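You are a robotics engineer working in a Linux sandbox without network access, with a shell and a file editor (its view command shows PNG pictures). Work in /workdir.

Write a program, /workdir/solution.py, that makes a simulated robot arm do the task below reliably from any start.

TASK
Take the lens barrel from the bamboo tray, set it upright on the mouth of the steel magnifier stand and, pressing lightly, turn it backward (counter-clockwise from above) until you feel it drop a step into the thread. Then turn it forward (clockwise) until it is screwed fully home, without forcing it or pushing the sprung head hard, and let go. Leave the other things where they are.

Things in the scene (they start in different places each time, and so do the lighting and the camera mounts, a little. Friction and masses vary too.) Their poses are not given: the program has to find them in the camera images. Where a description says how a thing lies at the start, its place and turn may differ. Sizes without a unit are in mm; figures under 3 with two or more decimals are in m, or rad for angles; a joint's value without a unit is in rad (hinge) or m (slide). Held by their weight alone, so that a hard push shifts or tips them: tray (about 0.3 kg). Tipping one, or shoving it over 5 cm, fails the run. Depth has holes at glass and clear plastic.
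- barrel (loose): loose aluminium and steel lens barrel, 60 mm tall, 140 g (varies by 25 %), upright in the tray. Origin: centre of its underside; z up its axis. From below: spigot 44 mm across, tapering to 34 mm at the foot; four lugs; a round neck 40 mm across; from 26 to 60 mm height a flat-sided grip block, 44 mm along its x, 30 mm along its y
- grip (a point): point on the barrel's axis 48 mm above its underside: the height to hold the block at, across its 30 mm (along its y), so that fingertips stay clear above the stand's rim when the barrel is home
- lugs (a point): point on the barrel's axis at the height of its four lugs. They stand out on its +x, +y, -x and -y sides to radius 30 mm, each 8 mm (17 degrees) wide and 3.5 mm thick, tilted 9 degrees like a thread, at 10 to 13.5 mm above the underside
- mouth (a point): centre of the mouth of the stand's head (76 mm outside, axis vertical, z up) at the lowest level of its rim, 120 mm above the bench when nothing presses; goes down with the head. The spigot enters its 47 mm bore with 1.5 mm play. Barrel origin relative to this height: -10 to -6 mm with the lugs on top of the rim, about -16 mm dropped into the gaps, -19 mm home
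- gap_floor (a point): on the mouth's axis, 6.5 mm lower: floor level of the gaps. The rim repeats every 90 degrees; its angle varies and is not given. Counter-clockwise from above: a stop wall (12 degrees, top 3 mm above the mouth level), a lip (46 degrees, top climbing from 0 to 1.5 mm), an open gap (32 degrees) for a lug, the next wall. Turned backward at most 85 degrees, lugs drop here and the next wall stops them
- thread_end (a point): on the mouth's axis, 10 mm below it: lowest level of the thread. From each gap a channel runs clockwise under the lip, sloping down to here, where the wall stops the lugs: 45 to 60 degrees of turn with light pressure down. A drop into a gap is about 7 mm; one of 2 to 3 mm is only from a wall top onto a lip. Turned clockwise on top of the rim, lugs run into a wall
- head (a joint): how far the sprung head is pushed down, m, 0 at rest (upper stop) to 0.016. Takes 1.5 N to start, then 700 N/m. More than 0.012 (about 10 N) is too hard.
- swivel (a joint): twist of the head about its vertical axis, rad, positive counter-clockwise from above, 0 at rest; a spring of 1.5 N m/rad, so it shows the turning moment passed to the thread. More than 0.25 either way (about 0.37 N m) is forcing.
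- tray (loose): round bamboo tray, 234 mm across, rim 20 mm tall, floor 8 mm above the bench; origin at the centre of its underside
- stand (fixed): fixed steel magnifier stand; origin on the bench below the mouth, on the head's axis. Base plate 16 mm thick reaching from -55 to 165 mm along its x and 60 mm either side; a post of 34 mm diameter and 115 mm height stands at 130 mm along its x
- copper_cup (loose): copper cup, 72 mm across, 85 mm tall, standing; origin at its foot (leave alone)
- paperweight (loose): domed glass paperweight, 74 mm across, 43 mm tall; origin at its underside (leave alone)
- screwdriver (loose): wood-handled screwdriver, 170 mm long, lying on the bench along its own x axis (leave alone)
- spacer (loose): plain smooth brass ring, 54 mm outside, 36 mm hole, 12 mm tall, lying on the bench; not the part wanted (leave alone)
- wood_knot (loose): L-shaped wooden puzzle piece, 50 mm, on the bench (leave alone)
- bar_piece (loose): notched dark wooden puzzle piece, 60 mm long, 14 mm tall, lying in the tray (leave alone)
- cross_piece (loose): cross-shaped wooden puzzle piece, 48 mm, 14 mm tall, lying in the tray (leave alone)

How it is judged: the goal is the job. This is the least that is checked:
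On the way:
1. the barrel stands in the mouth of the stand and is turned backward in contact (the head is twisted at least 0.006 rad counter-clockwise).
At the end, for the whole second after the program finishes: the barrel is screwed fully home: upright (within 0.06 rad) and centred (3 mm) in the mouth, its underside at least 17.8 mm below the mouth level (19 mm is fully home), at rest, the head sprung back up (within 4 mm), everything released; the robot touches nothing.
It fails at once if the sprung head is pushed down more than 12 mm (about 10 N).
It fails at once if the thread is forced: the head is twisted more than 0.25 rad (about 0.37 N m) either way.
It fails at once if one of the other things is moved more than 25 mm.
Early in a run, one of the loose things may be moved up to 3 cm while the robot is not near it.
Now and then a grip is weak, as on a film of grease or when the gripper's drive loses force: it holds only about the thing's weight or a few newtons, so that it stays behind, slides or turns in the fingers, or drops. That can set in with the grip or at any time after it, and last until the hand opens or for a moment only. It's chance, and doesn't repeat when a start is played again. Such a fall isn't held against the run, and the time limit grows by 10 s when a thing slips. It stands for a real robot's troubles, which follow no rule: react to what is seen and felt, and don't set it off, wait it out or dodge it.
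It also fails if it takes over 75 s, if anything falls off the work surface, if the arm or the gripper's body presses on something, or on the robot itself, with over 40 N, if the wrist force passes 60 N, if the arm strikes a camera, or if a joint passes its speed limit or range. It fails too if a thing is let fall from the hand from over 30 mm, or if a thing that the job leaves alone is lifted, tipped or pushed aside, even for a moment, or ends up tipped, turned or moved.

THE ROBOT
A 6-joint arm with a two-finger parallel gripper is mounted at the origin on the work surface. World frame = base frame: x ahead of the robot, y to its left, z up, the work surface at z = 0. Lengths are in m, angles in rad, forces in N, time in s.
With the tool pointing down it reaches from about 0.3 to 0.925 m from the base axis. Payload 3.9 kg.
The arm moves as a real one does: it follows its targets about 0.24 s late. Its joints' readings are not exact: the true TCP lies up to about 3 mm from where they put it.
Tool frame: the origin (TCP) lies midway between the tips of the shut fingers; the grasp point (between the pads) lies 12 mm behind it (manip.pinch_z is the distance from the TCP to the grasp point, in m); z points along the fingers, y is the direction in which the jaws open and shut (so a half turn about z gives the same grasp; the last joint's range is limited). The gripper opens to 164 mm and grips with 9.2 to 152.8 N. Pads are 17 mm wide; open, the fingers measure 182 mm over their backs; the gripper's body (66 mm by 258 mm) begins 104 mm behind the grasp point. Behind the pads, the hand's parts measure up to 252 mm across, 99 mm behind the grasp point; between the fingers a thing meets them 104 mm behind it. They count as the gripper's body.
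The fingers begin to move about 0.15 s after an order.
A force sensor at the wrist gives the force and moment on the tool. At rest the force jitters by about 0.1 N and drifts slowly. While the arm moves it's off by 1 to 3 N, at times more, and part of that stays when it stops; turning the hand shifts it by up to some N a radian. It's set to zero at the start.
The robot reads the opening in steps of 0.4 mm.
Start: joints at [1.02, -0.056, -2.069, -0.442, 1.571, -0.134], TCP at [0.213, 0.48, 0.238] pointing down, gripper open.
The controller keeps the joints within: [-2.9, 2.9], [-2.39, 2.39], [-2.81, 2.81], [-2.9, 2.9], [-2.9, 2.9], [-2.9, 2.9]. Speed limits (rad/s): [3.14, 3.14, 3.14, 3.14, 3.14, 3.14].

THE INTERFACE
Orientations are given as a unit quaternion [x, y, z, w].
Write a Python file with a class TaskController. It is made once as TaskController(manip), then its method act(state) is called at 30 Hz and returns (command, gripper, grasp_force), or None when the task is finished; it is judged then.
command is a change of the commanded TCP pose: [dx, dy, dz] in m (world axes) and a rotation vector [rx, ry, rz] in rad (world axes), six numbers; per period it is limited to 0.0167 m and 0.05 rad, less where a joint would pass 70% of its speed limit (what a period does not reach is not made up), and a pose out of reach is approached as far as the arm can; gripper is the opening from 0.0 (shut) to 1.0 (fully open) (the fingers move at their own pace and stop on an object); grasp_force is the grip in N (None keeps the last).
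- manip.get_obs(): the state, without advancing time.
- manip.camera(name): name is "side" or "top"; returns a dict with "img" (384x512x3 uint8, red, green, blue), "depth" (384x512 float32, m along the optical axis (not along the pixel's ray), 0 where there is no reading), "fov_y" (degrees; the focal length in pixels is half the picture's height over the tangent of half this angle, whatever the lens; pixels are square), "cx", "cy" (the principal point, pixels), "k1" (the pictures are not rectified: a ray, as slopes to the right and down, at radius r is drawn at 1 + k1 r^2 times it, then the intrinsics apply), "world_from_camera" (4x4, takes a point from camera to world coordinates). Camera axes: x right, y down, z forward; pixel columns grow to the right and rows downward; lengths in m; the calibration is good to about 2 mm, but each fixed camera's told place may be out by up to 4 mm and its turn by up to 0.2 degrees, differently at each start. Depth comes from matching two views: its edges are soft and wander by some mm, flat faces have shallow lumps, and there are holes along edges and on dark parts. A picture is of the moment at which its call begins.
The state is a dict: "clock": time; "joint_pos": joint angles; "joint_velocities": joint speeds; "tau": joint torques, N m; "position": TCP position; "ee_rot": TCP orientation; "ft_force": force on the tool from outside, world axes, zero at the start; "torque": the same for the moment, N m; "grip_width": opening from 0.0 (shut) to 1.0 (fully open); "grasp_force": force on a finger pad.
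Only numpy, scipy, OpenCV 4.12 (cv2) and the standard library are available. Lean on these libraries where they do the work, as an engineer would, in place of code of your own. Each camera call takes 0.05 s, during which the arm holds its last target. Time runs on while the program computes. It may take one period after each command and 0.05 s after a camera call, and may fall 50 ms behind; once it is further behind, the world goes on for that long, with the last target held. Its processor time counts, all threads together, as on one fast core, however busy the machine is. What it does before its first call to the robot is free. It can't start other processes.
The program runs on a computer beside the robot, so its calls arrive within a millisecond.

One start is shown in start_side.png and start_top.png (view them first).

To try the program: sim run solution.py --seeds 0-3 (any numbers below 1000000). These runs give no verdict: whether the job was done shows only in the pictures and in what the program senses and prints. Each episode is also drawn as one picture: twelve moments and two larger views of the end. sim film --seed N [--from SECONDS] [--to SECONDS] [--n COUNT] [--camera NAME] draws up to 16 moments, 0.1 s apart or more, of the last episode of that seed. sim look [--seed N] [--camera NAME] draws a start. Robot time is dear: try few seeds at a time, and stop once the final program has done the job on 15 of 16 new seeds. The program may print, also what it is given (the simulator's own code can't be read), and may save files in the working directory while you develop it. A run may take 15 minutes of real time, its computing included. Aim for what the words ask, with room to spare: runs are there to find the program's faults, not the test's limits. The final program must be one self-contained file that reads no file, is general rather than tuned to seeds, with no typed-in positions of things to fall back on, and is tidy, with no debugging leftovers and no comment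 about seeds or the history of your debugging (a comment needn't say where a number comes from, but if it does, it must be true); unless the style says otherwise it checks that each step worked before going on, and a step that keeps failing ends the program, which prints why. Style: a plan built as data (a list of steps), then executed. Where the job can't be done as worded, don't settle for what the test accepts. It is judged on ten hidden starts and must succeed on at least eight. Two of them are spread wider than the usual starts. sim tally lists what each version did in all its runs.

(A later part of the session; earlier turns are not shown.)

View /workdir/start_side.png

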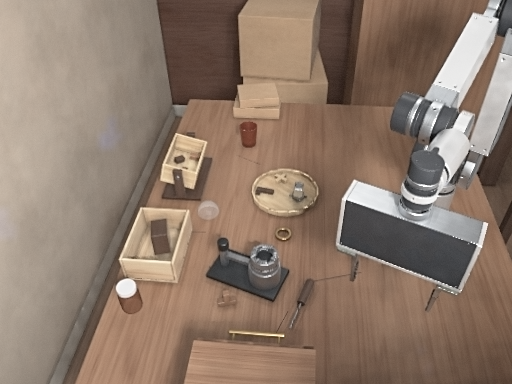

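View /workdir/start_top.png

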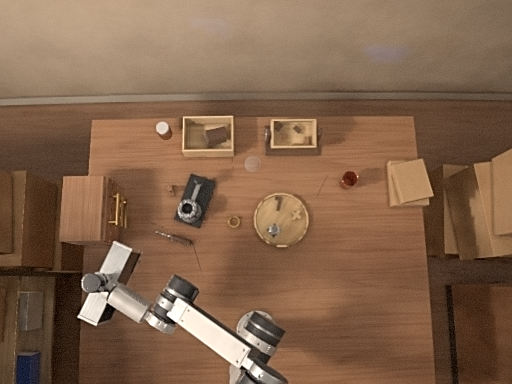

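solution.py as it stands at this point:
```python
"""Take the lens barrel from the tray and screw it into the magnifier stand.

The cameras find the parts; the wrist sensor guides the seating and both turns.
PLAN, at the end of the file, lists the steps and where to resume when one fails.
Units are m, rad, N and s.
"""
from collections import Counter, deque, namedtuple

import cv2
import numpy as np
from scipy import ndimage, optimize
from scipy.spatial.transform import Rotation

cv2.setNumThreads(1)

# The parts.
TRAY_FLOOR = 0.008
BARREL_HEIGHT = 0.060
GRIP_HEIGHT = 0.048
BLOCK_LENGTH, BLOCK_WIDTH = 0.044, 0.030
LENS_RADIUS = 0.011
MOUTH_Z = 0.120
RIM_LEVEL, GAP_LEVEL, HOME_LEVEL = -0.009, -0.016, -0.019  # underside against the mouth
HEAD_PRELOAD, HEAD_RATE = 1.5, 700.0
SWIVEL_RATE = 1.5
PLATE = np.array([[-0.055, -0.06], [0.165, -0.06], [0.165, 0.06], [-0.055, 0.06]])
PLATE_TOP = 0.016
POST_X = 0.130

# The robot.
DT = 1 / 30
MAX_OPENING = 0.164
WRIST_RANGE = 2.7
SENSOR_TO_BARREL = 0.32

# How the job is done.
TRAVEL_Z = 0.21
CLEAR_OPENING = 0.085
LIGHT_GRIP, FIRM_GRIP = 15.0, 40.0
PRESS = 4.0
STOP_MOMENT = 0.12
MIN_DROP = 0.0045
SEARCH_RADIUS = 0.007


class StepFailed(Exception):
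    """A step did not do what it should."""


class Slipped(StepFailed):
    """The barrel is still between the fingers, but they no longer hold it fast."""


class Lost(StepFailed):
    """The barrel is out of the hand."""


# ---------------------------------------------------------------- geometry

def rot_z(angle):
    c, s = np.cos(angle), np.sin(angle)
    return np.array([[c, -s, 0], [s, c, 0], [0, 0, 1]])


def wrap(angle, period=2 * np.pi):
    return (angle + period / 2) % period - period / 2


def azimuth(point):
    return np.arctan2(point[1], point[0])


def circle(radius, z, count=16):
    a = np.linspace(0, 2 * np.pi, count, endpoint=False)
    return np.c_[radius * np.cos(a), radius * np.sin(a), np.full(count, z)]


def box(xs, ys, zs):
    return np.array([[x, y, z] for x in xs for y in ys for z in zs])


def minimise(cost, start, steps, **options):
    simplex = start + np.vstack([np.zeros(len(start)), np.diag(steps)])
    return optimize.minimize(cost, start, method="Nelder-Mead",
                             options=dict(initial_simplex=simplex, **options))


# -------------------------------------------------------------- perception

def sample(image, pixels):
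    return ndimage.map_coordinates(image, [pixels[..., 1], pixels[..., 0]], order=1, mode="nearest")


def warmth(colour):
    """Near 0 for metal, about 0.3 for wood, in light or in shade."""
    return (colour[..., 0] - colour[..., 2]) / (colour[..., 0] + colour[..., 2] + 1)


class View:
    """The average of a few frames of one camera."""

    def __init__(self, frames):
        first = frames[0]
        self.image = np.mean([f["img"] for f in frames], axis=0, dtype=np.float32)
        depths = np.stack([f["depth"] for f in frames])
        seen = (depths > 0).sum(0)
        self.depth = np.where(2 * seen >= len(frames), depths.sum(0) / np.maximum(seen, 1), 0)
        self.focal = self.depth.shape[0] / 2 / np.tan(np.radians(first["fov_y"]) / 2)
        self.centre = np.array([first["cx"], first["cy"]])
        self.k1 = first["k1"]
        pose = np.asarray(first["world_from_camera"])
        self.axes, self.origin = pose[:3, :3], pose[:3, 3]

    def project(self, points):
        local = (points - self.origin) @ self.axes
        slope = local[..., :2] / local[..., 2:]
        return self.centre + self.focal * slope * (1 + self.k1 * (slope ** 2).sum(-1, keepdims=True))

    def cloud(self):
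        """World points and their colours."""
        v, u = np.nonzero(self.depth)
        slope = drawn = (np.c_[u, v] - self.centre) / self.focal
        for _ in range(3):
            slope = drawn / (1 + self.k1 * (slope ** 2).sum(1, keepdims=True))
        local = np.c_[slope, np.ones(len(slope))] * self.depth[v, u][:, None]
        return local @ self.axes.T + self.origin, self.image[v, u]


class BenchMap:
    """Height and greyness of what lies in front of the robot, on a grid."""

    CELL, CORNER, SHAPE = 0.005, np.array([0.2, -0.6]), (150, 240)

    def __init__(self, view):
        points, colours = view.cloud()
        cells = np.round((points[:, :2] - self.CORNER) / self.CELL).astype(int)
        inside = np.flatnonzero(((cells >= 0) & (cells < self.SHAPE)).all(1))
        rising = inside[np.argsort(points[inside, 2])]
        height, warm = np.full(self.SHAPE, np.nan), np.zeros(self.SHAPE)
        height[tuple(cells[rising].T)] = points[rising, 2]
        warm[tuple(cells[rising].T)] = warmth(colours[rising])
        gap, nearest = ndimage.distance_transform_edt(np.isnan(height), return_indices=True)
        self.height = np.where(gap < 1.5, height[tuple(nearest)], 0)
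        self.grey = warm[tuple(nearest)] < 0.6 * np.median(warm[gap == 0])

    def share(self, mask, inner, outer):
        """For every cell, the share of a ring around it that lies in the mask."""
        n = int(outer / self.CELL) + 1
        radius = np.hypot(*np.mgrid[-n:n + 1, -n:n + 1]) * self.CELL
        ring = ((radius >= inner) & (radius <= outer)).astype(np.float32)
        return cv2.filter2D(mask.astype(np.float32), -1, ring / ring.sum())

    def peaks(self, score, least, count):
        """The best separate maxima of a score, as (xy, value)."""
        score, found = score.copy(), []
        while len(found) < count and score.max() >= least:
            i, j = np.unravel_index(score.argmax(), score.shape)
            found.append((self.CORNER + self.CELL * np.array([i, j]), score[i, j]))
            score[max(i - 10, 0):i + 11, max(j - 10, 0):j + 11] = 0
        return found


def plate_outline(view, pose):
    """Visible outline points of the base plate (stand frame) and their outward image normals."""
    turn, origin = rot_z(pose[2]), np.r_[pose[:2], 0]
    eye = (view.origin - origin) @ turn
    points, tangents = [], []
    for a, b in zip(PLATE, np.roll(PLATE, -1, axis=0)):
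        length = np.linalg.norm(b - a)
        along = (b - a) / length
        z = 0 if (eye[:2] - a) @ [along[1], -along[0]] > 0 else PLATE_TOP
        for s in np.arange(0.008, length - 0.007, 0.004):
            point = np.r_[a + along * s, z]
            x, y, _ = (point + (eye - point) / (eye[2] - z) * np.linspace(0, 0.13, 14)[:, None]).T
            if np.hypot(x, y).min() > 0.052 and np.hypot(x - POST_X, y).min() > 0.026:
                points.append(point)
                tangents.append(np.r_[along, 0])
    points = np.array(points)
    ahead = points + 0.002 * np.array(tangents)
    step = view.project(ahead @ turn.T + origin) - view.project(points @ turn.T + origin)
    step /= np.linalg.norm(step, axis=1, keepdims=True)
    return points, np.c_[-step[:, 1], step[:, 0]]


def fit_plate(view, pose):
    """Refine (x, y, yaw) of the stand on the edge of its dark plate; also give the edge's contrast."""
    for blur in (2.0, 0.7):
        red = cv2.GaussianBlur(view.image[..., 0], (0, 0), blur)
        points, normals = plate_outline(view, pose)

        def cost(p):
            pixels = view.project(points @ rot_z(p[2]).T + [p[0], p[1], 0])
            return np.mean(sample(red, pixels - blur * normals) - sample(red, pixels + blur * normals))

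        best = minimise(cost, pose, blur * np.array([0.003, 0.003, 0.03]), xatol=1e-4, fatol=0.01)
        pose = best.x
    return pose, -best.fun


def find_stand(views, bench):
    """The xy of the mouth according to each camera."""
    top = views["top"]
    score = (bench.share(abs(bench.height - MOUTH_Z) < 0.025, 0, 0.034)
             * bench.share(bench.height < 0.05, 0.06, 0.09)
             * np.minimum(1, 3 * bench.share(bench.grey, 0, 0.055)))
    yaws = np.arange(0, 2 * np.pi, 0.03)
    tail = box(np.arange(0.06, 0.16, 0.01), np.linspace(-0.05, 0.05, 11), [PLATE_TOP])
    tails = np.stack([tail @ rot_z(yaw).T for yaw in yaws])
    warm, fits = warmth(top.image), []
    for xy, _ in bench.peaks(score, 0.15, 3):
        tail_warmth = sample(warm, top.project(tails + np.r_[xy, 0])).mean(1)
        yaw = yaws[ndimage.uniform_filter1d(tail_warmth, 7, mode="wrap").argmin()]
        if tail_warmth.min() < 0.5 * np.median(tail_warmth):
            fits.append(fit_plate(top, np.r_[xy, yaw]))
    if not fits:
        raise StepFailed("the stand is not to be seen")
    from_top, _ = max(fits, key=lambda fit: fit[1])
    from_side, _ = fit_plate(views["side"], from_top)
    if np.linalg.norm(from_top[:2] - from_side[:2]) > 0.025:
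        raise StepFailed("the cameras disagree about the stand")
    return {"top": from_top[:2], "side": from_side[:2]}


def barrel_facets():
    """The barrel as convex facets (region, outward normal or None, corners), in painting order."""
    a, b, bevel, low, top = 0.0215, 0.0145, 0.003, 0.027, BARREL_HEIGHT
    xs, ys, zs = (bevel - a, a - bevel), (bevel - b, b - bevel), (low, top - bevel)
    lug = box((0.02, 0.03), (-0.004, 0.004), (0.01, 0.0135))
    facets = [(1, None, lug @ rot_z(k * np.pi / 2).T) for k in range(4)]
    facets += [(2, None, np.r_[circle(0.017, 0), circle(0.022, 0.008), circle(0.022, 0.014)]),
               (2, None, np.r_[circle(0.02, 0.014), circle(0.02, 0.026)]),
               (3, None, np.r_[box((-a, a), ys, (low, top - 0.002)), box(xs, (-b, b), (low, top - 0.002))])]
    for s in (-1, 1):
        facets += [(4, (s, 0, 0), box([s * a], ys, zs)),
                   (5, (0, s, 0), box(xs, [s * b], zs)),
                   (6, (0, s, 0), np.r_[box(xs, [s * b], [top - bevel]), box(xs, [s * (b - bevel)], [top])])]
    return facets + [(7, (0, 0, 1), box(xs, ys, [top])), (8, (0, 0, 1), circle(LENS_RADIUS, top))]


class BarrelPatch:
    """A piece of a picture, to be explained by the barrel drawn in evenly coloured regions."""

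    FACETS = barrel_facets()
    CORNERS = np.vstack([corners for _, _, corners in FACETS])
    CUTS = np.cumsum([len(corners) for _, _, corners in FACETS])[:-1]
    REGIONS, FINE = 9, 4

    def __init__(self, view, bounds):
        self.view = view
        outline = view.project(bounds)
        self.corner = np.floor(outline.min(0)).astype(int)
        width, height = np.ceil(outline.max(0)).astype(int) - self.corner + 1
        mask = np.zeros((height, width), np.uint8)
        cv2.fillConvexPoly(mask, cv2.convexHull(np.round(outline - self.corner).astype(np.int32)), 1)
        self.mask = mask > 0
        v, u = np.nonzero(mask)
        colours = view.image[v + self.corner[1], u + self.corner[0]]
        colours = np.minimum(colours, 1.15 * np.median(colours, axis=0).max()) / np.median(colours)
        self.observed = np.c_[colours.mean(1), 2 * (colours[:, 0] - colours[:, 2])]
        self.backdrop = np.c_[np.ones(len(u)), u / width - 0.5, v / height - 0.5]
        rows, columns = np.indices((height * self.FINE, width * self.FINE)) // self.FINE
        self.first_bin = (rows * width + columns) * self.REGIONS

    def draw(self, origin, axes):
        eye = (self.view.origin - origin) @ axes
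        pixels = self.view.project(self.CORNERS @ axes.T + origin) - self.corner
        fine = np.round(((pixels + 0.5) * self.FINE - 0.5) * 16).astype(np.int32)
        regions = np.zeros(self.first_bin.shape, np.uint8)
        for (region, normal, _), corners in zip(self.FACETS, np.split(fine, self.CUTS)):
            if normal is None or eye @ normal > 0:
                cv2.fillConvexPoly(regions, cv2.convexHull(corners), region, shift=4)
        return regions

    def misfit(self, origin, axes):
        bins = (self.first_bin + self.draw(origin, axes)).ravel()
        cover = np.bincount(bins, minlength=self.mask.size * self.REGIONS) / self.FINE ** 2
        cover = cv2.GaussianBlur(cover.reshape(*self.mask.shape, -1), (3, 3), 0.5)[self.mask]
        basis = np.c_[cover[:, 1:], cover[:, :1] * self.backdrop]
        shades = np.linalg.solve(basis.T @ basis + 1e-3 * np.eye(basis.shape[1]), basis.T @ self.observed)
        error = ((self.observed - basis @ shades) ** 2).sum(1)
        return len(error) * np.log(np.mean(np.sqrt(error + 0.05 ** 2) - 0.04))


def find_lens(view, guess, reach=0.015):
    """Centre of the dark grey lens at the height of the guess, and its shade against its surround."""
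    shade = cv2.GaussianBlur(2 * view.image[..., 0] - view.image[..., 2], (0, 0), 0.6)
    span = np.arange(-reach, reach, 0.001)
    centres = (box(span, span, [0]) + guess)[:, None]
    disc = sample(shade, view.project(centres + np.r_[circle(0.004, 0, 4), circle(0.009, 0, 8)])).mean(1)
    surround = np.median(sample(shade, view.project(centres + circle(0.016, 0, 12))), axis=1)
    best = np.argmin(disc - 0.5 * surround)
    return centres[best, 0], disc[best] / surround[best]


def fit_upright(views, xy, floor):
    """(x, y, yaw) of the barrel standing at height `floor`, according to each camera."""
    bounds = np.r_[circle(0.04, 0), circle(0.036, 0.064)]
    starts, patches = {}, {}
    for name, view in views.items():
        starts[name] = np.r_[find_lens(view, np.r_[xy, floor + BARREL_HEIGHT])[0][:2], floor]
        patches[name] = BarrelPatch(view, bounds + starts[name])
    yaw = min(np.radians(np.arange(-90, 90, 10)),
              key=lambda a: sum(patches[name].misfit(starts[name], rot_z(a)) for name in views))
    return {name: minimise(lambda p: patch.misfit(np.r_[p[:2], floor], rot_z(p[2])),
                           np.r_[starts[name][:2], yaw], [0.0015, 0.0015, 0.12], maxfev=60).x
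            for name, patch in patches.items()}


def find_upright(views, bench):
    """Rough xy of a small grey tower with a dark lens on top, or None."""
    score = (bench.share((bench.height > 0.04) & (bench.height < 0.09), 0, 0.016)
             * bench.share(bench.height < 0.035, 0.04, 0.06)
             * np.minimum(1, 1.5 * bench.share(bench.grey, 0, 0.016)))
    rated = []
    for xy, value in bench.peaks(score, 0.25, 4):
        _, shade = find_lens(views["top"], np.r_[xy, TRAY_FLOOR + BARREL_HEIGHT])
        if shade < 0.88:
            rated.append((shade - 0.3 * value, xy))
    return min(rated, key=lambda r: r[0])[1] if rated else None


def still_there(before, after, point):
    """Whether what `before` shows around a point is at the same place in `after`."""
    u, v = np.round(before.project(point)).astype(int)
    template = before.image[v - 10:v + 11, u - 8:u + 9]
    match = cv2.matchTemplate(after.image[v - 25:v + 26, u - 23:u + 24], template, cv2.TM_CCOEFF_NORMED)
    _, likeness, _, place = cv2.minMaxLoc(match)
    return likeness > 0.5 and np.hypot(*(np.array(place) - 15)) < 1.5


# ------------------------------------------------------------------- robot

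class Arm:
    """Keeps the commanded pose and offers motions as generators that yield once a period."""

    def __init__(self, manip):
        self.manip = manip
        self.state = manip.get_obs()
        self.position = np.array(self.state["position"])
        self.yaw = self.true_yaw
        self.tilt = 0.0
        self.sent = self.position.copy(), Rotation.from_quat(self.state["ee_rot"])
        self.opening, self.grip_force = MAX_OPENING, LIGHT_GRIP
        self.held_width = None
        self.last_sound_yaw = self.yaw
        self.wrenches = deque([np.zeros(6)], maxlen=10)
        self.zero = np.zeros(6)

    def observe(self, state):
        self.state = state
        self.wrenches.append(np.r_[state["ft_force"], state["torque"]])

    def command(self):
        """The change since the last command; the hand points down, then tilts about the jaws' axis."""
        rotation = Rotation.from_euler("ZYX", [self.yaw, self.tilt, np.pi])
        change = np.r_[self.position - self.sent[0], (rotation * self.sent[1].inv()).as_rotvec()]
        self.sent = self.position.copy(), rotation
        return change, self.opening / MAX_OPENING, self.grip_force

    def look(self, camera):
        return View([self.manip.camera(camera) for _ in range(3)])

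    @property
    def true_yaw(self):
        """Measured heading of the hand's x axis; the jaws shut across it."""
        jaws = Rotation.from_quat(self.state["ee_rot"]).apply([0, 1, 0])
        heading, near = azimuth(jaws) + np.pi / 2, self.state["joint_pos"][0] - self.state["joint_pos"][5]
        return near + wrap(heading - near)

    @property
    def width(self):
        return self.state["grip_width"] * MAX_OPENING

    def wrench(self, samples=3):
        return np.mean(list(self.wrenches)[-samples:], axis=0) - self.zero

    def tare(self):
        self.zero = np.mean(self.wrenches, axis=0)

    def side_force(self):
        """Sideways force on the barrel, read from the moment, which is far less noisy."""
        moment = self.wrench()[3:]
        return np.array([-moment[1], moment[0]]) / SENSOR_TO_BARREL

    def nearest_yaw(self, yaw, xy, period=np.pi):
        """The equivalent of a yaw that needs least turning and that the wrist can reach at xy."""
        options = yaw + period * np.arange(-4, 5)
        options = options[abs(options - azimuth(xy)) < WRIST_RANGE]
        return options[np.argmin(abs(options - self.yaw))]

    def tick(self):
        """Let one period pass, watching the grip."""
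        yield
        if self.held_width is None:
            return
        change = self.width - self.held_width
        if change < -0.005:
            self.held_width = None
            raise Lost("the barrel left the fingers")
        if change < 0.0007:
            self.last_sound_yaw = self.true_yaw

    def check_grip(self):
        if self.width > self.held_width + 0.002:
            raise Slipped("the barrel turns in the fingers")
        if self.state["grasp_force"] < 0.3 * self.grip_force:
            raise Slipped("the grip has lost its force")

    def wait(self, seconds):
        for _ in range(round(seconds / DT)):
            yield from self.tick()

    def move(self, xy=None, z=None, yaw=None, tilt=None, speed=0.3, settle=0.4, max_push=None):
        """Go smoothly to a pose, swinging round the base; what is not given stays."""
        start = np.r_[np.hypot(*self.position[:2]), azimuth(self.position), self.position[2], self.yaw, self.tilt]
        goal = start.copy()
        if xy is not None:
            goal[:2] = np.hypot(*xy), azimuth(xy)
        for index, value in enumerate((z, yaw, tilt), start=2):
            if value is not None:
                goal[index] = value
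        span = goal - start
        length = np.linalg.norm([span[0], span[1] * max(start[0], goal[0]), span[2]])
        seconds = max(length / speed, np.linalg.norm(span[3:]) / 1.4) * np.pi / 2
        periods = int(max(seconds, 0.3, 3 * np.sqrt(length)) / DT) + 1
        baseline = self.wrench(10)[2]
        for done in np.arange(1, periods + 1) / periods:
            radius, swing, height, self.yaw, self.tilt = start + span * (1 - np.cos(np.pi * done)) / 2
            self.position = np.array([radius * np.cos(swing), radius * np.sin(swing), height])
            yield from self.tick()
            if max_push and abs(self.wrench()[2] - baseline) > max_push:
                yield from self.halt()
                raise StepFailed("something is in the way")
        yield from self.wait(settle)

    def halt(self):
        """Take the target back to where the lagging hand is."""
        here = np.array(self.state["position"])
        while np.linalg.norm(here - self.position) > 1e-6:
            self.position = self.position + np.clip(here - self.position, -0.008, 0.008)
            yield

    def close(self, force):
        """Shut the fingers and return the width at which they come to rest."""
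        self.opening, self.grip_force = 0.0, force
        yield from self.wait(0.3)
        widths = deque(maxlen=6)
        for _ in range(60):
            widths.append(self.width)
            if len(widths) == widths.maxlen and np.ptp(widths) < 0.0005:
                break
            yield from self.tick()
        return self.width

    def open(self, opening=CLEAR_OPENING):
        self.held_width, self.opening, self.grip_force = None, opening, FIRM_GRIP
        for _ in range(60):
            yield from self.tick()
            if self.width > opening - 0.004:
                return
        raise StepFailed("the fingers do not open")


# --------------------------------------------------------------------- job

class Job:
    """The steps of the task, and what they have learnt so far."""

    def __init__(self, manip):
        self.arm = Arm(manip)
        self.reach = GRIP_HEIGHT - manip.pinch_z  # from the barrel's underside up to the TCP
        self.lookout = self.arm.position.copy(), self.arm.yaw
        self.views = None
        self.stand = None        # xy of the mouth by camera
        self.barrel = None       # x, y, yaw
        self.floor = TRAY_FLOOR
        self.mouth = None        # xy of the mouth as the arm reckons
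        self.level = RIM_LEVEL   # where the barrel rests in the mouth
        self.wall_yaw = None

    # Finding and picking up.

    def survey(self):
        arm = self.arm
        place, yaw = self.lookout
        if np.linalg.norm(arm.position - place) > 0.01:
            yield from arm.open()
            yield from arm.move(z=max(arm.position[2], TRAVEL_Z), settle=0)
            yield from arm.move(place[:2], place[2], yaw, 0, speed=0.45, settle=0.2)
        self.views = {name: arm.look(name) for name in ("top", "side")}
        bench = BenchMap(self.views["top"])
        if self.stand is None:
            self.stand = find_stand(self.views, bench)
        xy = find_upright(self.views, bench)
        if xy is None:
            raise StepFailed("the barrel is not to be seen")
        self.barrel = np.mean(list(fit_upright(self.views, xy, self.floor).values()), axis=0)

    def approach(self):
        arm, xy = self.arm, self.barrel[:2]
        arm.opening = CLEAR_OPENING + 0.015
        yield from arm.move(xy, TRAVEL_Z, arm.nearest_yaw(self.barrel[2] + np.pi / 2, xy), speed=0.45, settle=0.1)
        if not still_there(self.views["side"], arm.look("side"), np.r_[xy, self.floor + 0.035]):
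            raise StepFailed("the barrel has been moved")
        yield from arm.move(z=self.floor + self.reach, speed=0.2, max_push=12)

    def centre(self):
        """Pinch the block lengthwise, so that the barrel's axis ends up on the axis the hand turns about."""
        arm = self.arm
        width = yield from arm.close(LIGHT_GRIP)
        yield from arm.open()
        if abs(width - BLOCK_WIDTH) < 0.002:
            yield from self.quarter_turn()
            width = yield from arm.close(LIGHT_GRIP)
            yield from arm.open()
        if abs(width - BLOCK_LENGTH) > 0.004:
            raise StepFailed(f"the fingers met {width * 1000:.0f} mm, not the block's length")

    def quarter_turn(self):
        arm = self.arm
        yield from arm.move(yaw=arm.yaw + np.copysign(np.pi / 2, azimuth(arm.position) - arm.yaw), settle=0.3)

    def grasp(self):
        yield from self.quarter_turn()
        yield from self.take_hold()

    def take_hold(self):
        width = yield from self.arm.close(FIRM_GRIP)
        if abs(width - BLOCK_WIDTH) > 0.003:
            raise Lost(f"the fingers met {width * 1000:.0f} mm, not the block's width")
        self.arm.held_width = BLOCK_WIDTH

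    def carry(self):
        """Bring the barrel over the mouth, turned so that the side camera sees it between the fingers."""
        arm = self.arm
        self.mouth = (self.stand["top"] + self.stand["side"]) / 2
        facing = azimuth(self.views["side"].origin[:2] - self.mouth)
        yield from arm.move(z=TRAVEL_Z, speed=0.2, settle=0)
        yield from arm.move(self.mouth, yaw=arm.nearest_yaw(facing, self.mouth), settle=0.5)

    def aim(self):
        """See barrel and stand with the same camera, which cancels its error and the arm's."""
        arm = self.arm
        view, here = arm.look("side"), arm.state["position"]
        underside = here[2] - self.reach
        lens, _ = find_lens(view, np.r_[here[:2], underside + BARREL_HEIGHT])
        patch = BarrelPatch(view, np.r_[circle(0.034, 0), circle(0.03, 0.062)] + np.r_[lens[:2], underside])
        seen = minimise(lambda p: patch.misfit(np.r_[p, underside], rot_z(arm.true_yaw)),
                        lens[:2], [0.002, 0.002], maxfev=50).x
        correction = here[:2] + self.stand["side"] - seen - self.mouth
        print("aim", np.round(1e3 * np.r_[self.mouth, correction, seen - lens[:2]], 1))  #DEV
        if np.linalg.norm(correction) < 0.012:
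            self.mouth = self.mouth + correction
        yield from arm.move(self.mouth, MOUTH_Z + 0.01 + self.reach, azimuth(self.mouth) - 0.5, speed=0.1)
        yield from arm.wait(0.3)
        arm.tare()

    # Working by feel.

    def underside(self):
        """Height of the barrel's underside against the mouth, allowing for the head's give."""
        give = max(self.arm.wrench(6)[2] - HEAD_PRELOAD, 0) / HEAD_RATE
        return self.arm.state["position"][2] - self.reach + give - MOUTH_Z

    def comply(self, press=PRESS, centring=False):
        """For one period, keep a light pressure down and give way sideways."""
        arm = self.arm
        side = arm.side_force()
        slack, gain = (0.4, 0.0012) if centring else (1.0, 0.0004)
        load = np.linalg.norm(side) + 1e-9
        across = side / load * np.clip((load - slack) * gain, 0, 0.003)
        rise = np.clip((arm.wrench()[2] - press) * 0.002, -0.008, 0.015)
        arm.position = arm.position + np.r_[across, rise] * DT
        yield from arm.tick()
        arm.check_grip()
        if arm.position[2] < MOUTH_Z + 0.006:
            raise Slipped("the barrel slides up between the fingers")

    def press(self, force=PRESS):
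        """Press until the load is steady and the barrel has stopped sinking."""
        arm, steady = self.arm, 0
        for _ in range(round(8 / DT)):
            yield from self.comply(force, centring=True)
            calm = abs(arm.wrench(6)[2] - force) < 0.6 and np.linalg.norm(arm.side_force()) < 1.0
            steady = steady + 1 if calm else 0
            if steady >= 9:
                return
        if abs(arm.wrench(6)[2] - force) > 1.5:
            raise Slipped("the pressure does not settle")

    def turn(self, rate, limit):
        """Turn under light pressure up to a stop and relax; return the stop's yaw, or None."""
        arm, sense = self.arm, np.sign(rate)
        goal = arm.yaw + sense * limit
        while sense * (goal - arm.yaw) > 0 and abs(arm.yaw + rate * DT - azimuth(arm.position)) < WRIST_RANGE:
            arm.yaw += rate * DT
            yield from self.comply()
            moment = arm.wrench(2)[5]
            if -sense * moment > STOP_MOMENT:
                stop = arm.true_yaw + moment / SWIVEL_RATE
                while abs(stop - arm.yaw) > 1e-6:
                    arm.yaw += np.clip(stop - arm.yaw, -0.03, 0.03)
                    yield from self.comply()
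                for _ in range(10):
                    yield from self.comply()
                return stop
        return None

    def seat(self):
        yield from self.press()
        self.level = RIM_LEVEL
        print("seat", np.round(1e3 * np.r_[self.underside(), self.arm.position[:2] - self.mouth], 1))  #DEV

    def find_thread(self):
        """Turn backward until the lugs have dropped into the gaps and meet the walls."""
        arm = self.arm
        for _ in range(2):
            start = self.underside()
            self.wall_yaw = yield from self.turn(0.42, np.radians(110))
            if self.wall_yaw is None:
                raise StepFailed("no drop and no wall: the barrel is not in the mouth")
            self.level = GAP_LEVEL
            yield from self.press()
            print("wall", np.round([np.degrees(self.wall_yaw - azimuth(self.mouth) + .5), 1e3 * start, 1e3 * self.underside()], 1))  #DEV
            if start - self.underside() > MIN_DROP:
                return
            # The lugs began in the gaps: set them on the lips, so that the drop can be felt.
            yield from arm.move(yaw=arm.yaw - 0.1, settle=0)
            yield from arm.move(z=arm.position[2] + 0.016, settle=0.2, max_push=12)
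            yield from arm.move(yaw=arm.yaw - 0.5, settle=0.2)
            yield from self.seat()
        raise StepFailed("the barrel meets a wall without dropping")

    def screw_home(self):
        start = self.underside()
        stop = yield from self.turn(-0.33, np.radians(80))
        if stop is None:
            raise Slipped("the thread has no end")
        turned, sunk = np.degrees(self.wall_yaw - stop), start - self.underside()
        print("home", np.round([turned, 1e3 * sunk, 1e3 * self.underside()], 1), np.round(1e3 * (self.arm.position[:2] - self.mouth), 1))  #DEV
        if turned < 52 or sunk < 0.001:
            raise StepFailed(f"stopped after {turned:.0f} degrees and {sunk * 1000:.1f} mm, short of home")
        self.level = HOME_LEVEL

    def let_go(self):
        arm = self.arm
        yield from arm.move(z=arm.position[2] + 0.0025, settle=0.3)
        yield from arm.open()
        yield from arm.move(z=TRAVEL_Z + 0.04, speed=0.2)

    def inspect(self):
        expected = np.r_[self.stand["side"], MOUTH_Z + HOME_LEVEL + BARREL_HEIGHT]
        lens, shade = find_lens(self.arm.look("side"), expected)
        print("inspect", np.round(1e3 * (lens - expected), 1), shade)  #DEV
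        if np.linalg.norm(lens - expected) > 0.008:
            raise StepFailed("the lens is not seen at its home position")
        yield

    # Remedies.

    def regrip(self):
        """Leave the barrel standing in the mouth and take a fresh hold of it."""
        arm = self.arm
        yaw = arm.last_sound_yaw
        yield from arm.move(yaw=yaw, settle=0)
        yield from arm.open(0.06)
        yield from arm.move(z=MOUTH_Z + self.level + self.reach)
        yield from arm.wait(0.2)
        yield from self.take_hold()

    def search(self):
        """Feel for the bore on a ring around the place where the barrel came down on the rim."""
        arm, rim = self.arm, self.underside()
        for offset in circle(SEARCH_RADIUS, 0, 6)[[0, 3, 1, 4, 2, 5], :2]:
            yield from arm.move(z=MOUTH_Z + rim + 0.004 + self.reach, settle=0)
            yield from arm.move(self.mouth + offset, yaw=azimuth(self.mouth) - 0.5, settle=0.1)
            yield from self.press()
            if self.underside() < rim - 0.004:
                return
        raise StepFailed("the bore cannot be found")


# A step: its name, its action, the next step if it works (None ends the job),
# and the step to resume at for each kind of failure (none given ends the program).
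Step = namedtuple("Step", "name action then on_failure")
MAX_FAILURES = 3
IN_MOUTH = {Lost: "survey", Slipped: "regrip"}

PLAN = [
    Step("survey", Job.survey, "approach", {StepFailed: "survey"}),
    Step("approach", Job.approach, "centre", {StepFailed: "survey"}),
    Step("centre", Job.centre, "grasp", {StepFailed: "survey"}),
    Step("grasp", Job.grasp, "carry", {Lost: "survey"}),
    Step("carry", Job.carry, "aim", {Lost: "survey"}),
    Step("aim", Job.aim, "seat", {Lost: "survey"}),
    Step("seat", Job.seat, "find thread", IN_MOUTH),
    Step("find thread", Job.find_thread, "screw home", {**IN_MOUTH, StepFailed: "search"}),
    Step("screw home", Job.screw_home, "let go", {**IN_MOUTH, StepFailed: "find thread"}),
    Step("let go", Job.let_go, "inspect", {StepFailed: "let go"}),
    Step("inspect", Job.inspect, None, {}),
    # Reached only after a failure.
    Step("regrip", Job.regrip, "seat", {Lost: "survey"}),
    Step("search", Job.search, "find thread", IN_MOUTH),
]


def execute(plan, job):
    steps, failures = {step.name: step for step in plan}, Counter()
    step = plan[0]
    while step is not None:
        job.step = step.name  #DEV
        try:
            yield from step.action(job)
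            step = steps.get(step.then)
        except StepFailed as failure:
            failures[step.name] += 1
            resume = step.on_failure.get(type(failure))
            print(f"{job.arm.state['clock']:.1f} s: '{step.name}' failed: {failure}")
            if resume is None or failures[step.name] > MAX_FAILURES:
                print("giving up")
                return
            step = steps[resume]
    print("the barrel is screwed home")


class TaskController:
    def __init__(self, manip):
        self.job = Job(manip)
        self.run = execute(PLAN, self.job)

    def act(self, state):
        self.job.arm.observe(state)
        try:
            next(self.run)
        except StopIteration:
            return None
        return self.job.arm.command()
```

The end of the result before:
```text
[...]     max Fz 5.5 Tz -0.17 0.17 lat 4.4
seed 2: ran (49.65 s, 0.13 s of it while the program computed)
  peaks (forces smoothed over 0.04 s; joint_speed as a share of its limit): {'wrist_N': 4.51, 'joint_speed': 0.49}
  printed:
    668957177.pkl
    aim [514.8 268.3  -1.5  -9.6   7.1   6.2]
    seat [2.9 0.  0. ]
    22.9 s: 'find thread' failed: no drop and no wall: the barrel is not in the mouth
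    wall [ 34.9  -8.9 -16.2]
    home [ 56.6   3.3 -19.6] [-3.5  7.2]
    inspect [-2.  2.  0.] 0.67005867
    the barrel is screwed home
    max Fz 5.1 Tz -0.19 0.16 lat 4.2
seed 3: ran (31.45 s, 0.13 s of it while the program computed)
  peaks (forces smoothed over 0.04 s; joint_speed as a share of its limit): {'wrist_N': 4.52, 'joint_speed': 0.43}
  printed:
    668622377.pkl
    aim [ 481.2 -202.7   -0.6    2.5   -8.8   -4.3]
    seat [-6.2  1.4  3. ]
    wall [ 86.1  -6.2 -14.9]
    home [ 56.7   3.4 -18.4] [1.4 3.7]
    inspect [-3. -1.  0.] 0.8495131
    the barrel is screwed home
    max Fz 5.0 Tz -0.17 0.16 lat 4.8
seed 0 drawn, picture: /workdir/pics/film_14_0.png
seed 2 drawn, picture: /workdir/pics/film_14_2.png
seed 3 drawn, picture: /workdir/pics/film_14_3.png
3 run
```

```bash
cd /workdir; cat > va.py <<'E'
import pickle,glob,sys
from solution import *
T=[]
for f in sorted(glob.glob('data/log_*'))[1:]:
    L,P=pickle.load(open(f,'rb')); row=[]
    for tag in('aim','inspect'):
        fr=[p for p in P if p[0]==tag][:3]; v=View([p[3] for p in fr]); st=fr[0][1]; here=st['position']
        u=np.round(v.project(np.r_[here[:2],.2 if tag=='aim' else .14])).astype(int)-25
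        im=v.image[u[1]:u[1]+50,u[0]:u[0]+50,::-1]; row.append(cv2.resize(np.clip(im*230/np.percentile(im,98),0,255).astype('u1'),None,fx=9,fy=9,interpolation=cv2.INTER_CUBIC))
    T.append(np.vstack(row))
cv2.imwrite('z.png',np.hstack(T[:4]))
E
python3 va.py; python3 plot.py 1 12 50
```

View /workdir/z.png

View /workdir/plot.png

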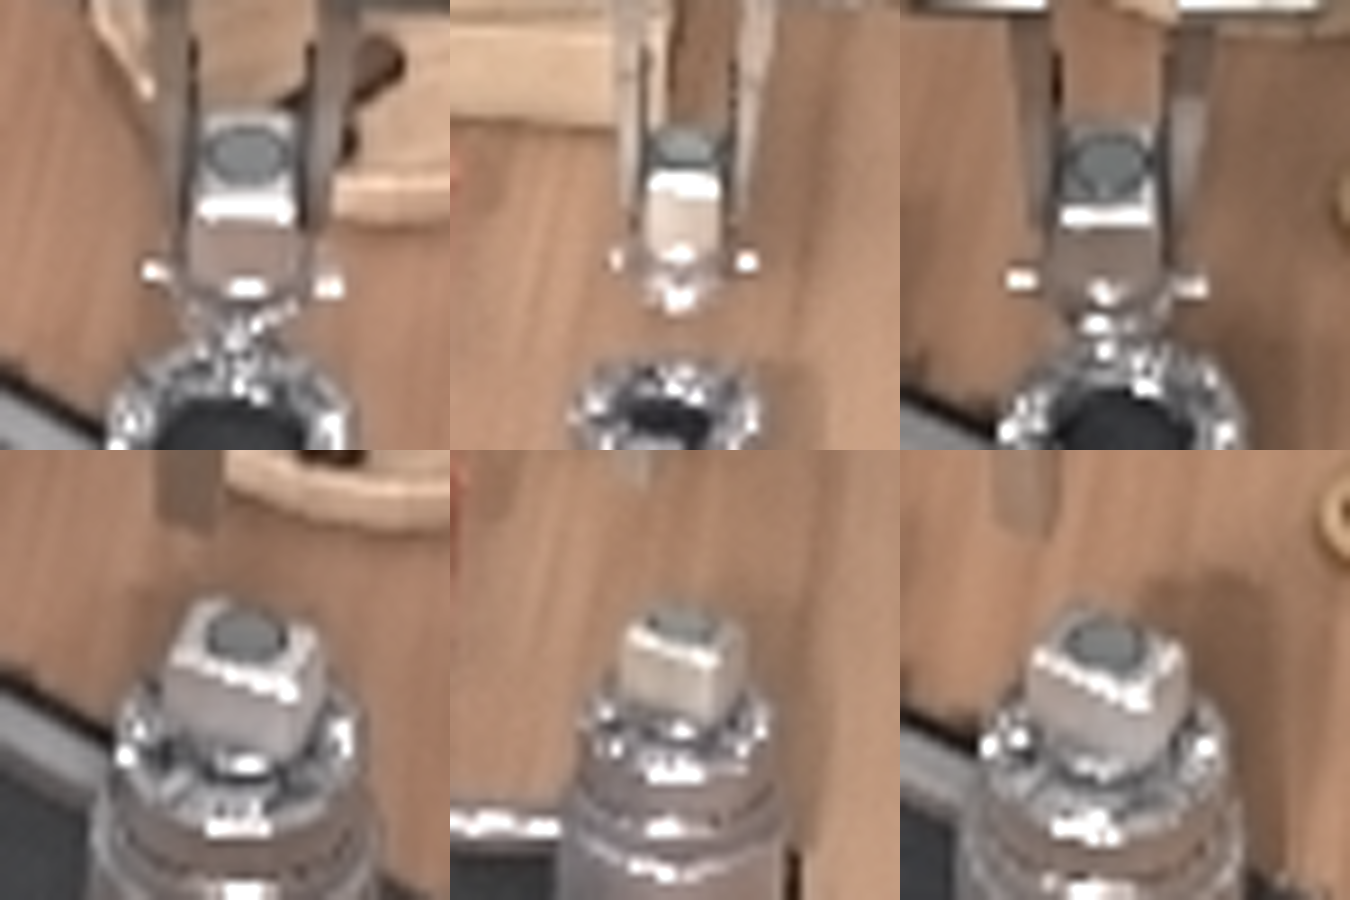

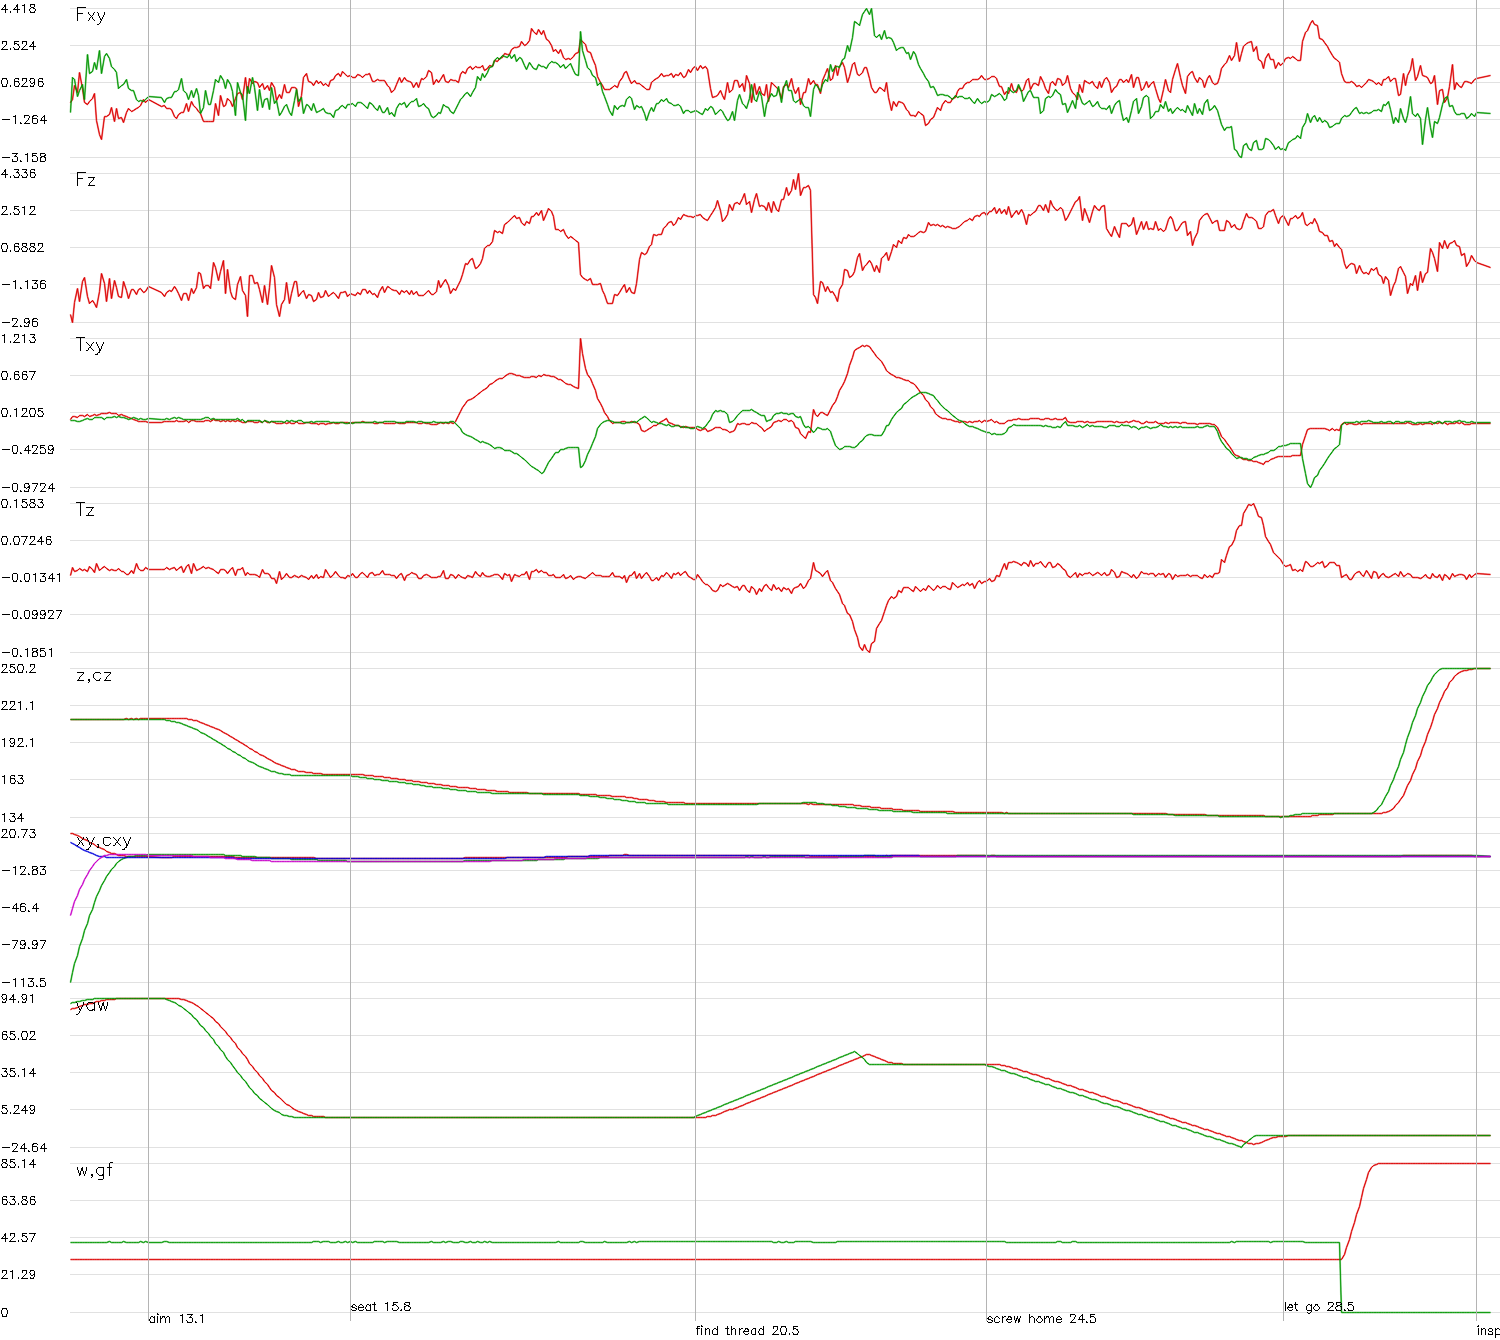

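```bash
cd /workdir; python3 - <<'E'
s=open('solution.py').read()
a=s.index("def barrel_facets"); b=s.index("def find_lens")
s=s[:a]+'''def barrel_facets():
    """The barrel as convex facets (region, outward normal or None, corners), in painting order."""
    a, b, bevel, low, top = 0.0215, 0.0145, 0.003, 0.027, BARREL_HEIGHT
    xs, ys, zs = (bevel - a, a - bevel), (bevel - b, b - bevel), (low, top - bevel)
    lug = box((0.02, 0.03), (-0.004, 0.004), (0.01, 0.0135))
    facets = [(1, None, lug @ rot_z(k * np.pi / 2).T) for k in range(4)]
    facets += [(2, None, np.r_[circle(0.017, 0), circle(0.022, 0.008), circle(0.022, 0.014)]),
               (2, None, np.r_[circle(0.02, 0.014), circle(0.02, 0.026)]),
               (3, None, np.r_[box((-a, a), ys, (low, top - 0.002)), box(xs, (-b, b), (low, top - 0.002))])]
    for s in (-1, 1):
        facets += [(4, (s, 0, 0), box([s * a], ys, zs)),
                   (5, (0, s, 0), box(xs, [s * b], zs)),
                   (6, (s, 0, 0), np.r_[box([s * a], ys, [top - bevel]), box([s * (a - bevel)], ys, [top])]),
                   (7, (0, s, 0), np.r_[box(xs, [s * b], [top - bevel]), box(xs, [s * (b - bevel)], [top])])]
    return facets + [(8, (0, 0, 1), box(xs, ys, [top])), (9, (0, 0, 1), circle(LENS_RADIUS, top))]


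def finger_facets():
    """Pads and fingers on the block, in the barrel's frame."""
    xs, tip = (-0.0085, 0.0085), GRIP_HEIGHT - 0.012
    facets = []
    for s in (-1, 1):
        facets += [(10, None, box(xs, (s * 0.015, s * 0.018), (tip, 0.085))),
                   (11, None, box(xs, (s * 0.018, s * 0.025), (tip, 0.12)))]
    return facets


BARREL_MODEL = barrel_facets()
HELD_MODEL = BARREL_MODEL + finger_facets()


class Patch:
    """A piece of a picture, to be explained by a model drawn in evenly coloured regions.

    The backdrop is an even slope of colour, or else is taken from a view without the model in it.
    """

    REGIONS, FINE = 12, 4

    def __init__(self, view, model, bounds, empty_view=None):
        self.view, self.model = view, model
        self.vertices = np.vstack([corners for _, _, corners in model])
        self.cuts = np.cumsum([len(corners) for _, _, corners in model])[:-1]
        outline = view.project(bounds)
        self.corner = np.floor(outline.min(0)).astype(int)
        width, height = np.ceil(outline.max(0)).astype(int) - self.corner + 1
        mask = np.zeros((height, width), np.uint8)
        cv2.fillConvexPoly(mask, cv2.convexHull(np.round(outline - self.corner).astype(np.int32)), 1)
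        self.mask = mask > 0
        v, u = np.nonzero(mask)
        pixels = v + self.corner[1], u + self.corner[0]
        self.observed = self.features(view.image[pixels])
        self.backdrop = np.c_[np.ones(len(u)), u / width - 0.5, v / height - 0.5]
        if empty_view is not None:
            self.backdrop = np.c_[self.backdrop, self.features(empty_view.image[pixels])]
        rows, columns = np.indices((height * self.FINE, width * self.FINE)) // self.FINE
        self.first_bin = (rows * width + columns) * self.REGIONS

    @staticmethod
    def features(colours):
        """Brightness and tint, with glints cut off."""
        colours = np.minimum(colours, 1.15 * np.median(colours, axis=0).max()) / np.median(colours)
        return np.c_[colours.mean(1), 2 * (colours[:, 0] - colours[:, 2])]

    def draw(self, origin, axes):
        eye = (self.view.origin - origin) @ axes
        pixels = self.view.project(self.vertices @ axes.T + origin) - self.corner
        fine = np.round(((pixels + 0.5) * self.FINE - 0.5) * 16).astype(np.int32)
        regions = np.zeros(self.first_bin.shape, np.uint8)
        for (region, normal, _), corners in zip(self.model, np.split(fine, self.cuts)):
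            if normal is None or eye @ normal > 0:
                cv2.fillConvexPoly(regions, cv2.convexHull(corners), region, shift=4)
        return regions

    def misfit(self, origin, axes):
        bins = (self.first_bin + self.draw(origin, axes)).ravel()
        cover = np.bincount(bins, minlength=self.mask.size * self.REGIONS) / self.FINE ** 2
        cover = cv2.GaussianBlur(cover.reshape(*self.mask.shape, -1), (3, 3), 0.5)[self.mask]
        basis = np.c_[cover[:, 1:], cover[:, :1] * self.backdrop]
        shades = np.linalg.solve(basis.T @ basis + 1e-3 * np.eye(basis.shape[1]), basis.T @ self.observed)
        error = ((self.observed - basis @ shades) ** 2).sum(1)
        return len(error) * np.log(np.mean(np.sqrt(error + 0.05 ** 2) - 0.04))


def fit_held(view, empty_view, underside, yaw):
    """The xy at which a camera sees the barrel that the arm reckons to hold at `underside`."""
    patch = Patch(view, HELD_MODEL, np.r_[circle(0.04, 0.005), circle(0.036, 0.066)] + underside, empty_view)

    def cost(shift):
        return patch.misfit(underside + np.r_[shift, 0], rot_z(yaw))

    span = np.linspace(-0.0125, 0.0125, 11)
    start = min(box(span, span, [0])[:, :2], key=cost)
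    return underside[:2] + minimise(cost, start, [0.001, 0.001], maxfev=30).x


'''+s[b:]
s=s.replace("BarrelPatch(view, bounds + starts[name])","Patch(view, BARREL_MODEL, bounds + starts[name])")
a=s.index('        view, here = arm.look("side")'); b=s.index("        correction = here")
s=s[:a]+'''        here = arm.state["position"]
        seen = fit_held(arm.look("side"), self.views["side"], here - [0, 0, self.reach], arm.true_yaw)
'''+s[b:]
s=s.replace("correction, seen - lens[:2]]","correction]")
open('solution.py','w').write(s)
E
cat > va.py <<'E'
import pickle,glob,sys
from solution import *
np.set_printoptions(precision=1,suppress=True,linewidth=200)
T=[]
for f in sorted(glob.glob('data/log_*'))[1:]:
    L,P=pickle.load(open(f,'rb'))
    V={n:View([p[3] for p in P if p[0]=='survey' and p[2]==n][:3]) for n in('top','side')}; S=find_stand(V,BenchMap(V['top']))
    fr=[p for p in P if p[0]=='aim'][:3]; tr=[l['position'][:2] for l in L if l['tag']=='screw home']
    if not fr or not tr: continue
    v=View([p[3] for p in fr]); st=fr[0][1]; here=st['position']; yaw=st['joint_pos'][0]-st['joint_pos'][5]; un=here-[0,0,.0365]
    seen=fit_held(v,V['side'],un,yaw); truth=np.mean(tr,0)
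    print(f[-13:],'top',(S['top']-truth)*1e3,'side',(S['side']-truth)*1e3,'avg',((S['top']+S['side'])/2-truth)*1e3,'held',(here[:2]+S['side']-seen-truth)*1e3)
    p=Patch(v,HELD_MODEL,np.r_[circle(0.04, 0.005), circle(0.036, 0.066)]+un); h,w=p.mask.shape; im=v.image[p.corner[1]:p.corner[1]+h,p.corner[0]:p.corner[0]+w,::-1]
    im=cv2.resize(np.clip(im*230/np.percentile(im,98),0,255).astype('u1'),None,fx=12,fy=12,interpolation=cv2.INTER_CUBIC); lab=cv2.resize(p.draw(np.r_[seen,un[2]],rot_z(yaw)),None,fx=3,fy=3,interpolation=cv2.INTER_NEAREST)
    im[(lab!=np.roll(lab,1,0))|(lab!=np.roll(lab,1,1))]=(0,255,0); T.append(cv2.resize(im,(360,420)))
cv2.imwrite('z.png',np.hstack(T[-4:]))
E
python3 va.py
```

View /workdir/z.png

```text
668617097.pkl top [2.3 0.7] side [-4.1  0.3] avg [-0.9  0.5] held [-0.1 -4.7]
668622377.pkl top [-0.4 -9.2] side [-1.2 -2.8] avg [-0.8 -6. ] held [-0.1  1.3]
668957177.pkl top [4.5 0.9] side [5.5 4.2] avg [5.  2.5] held [ 1.1 -3. ]
```

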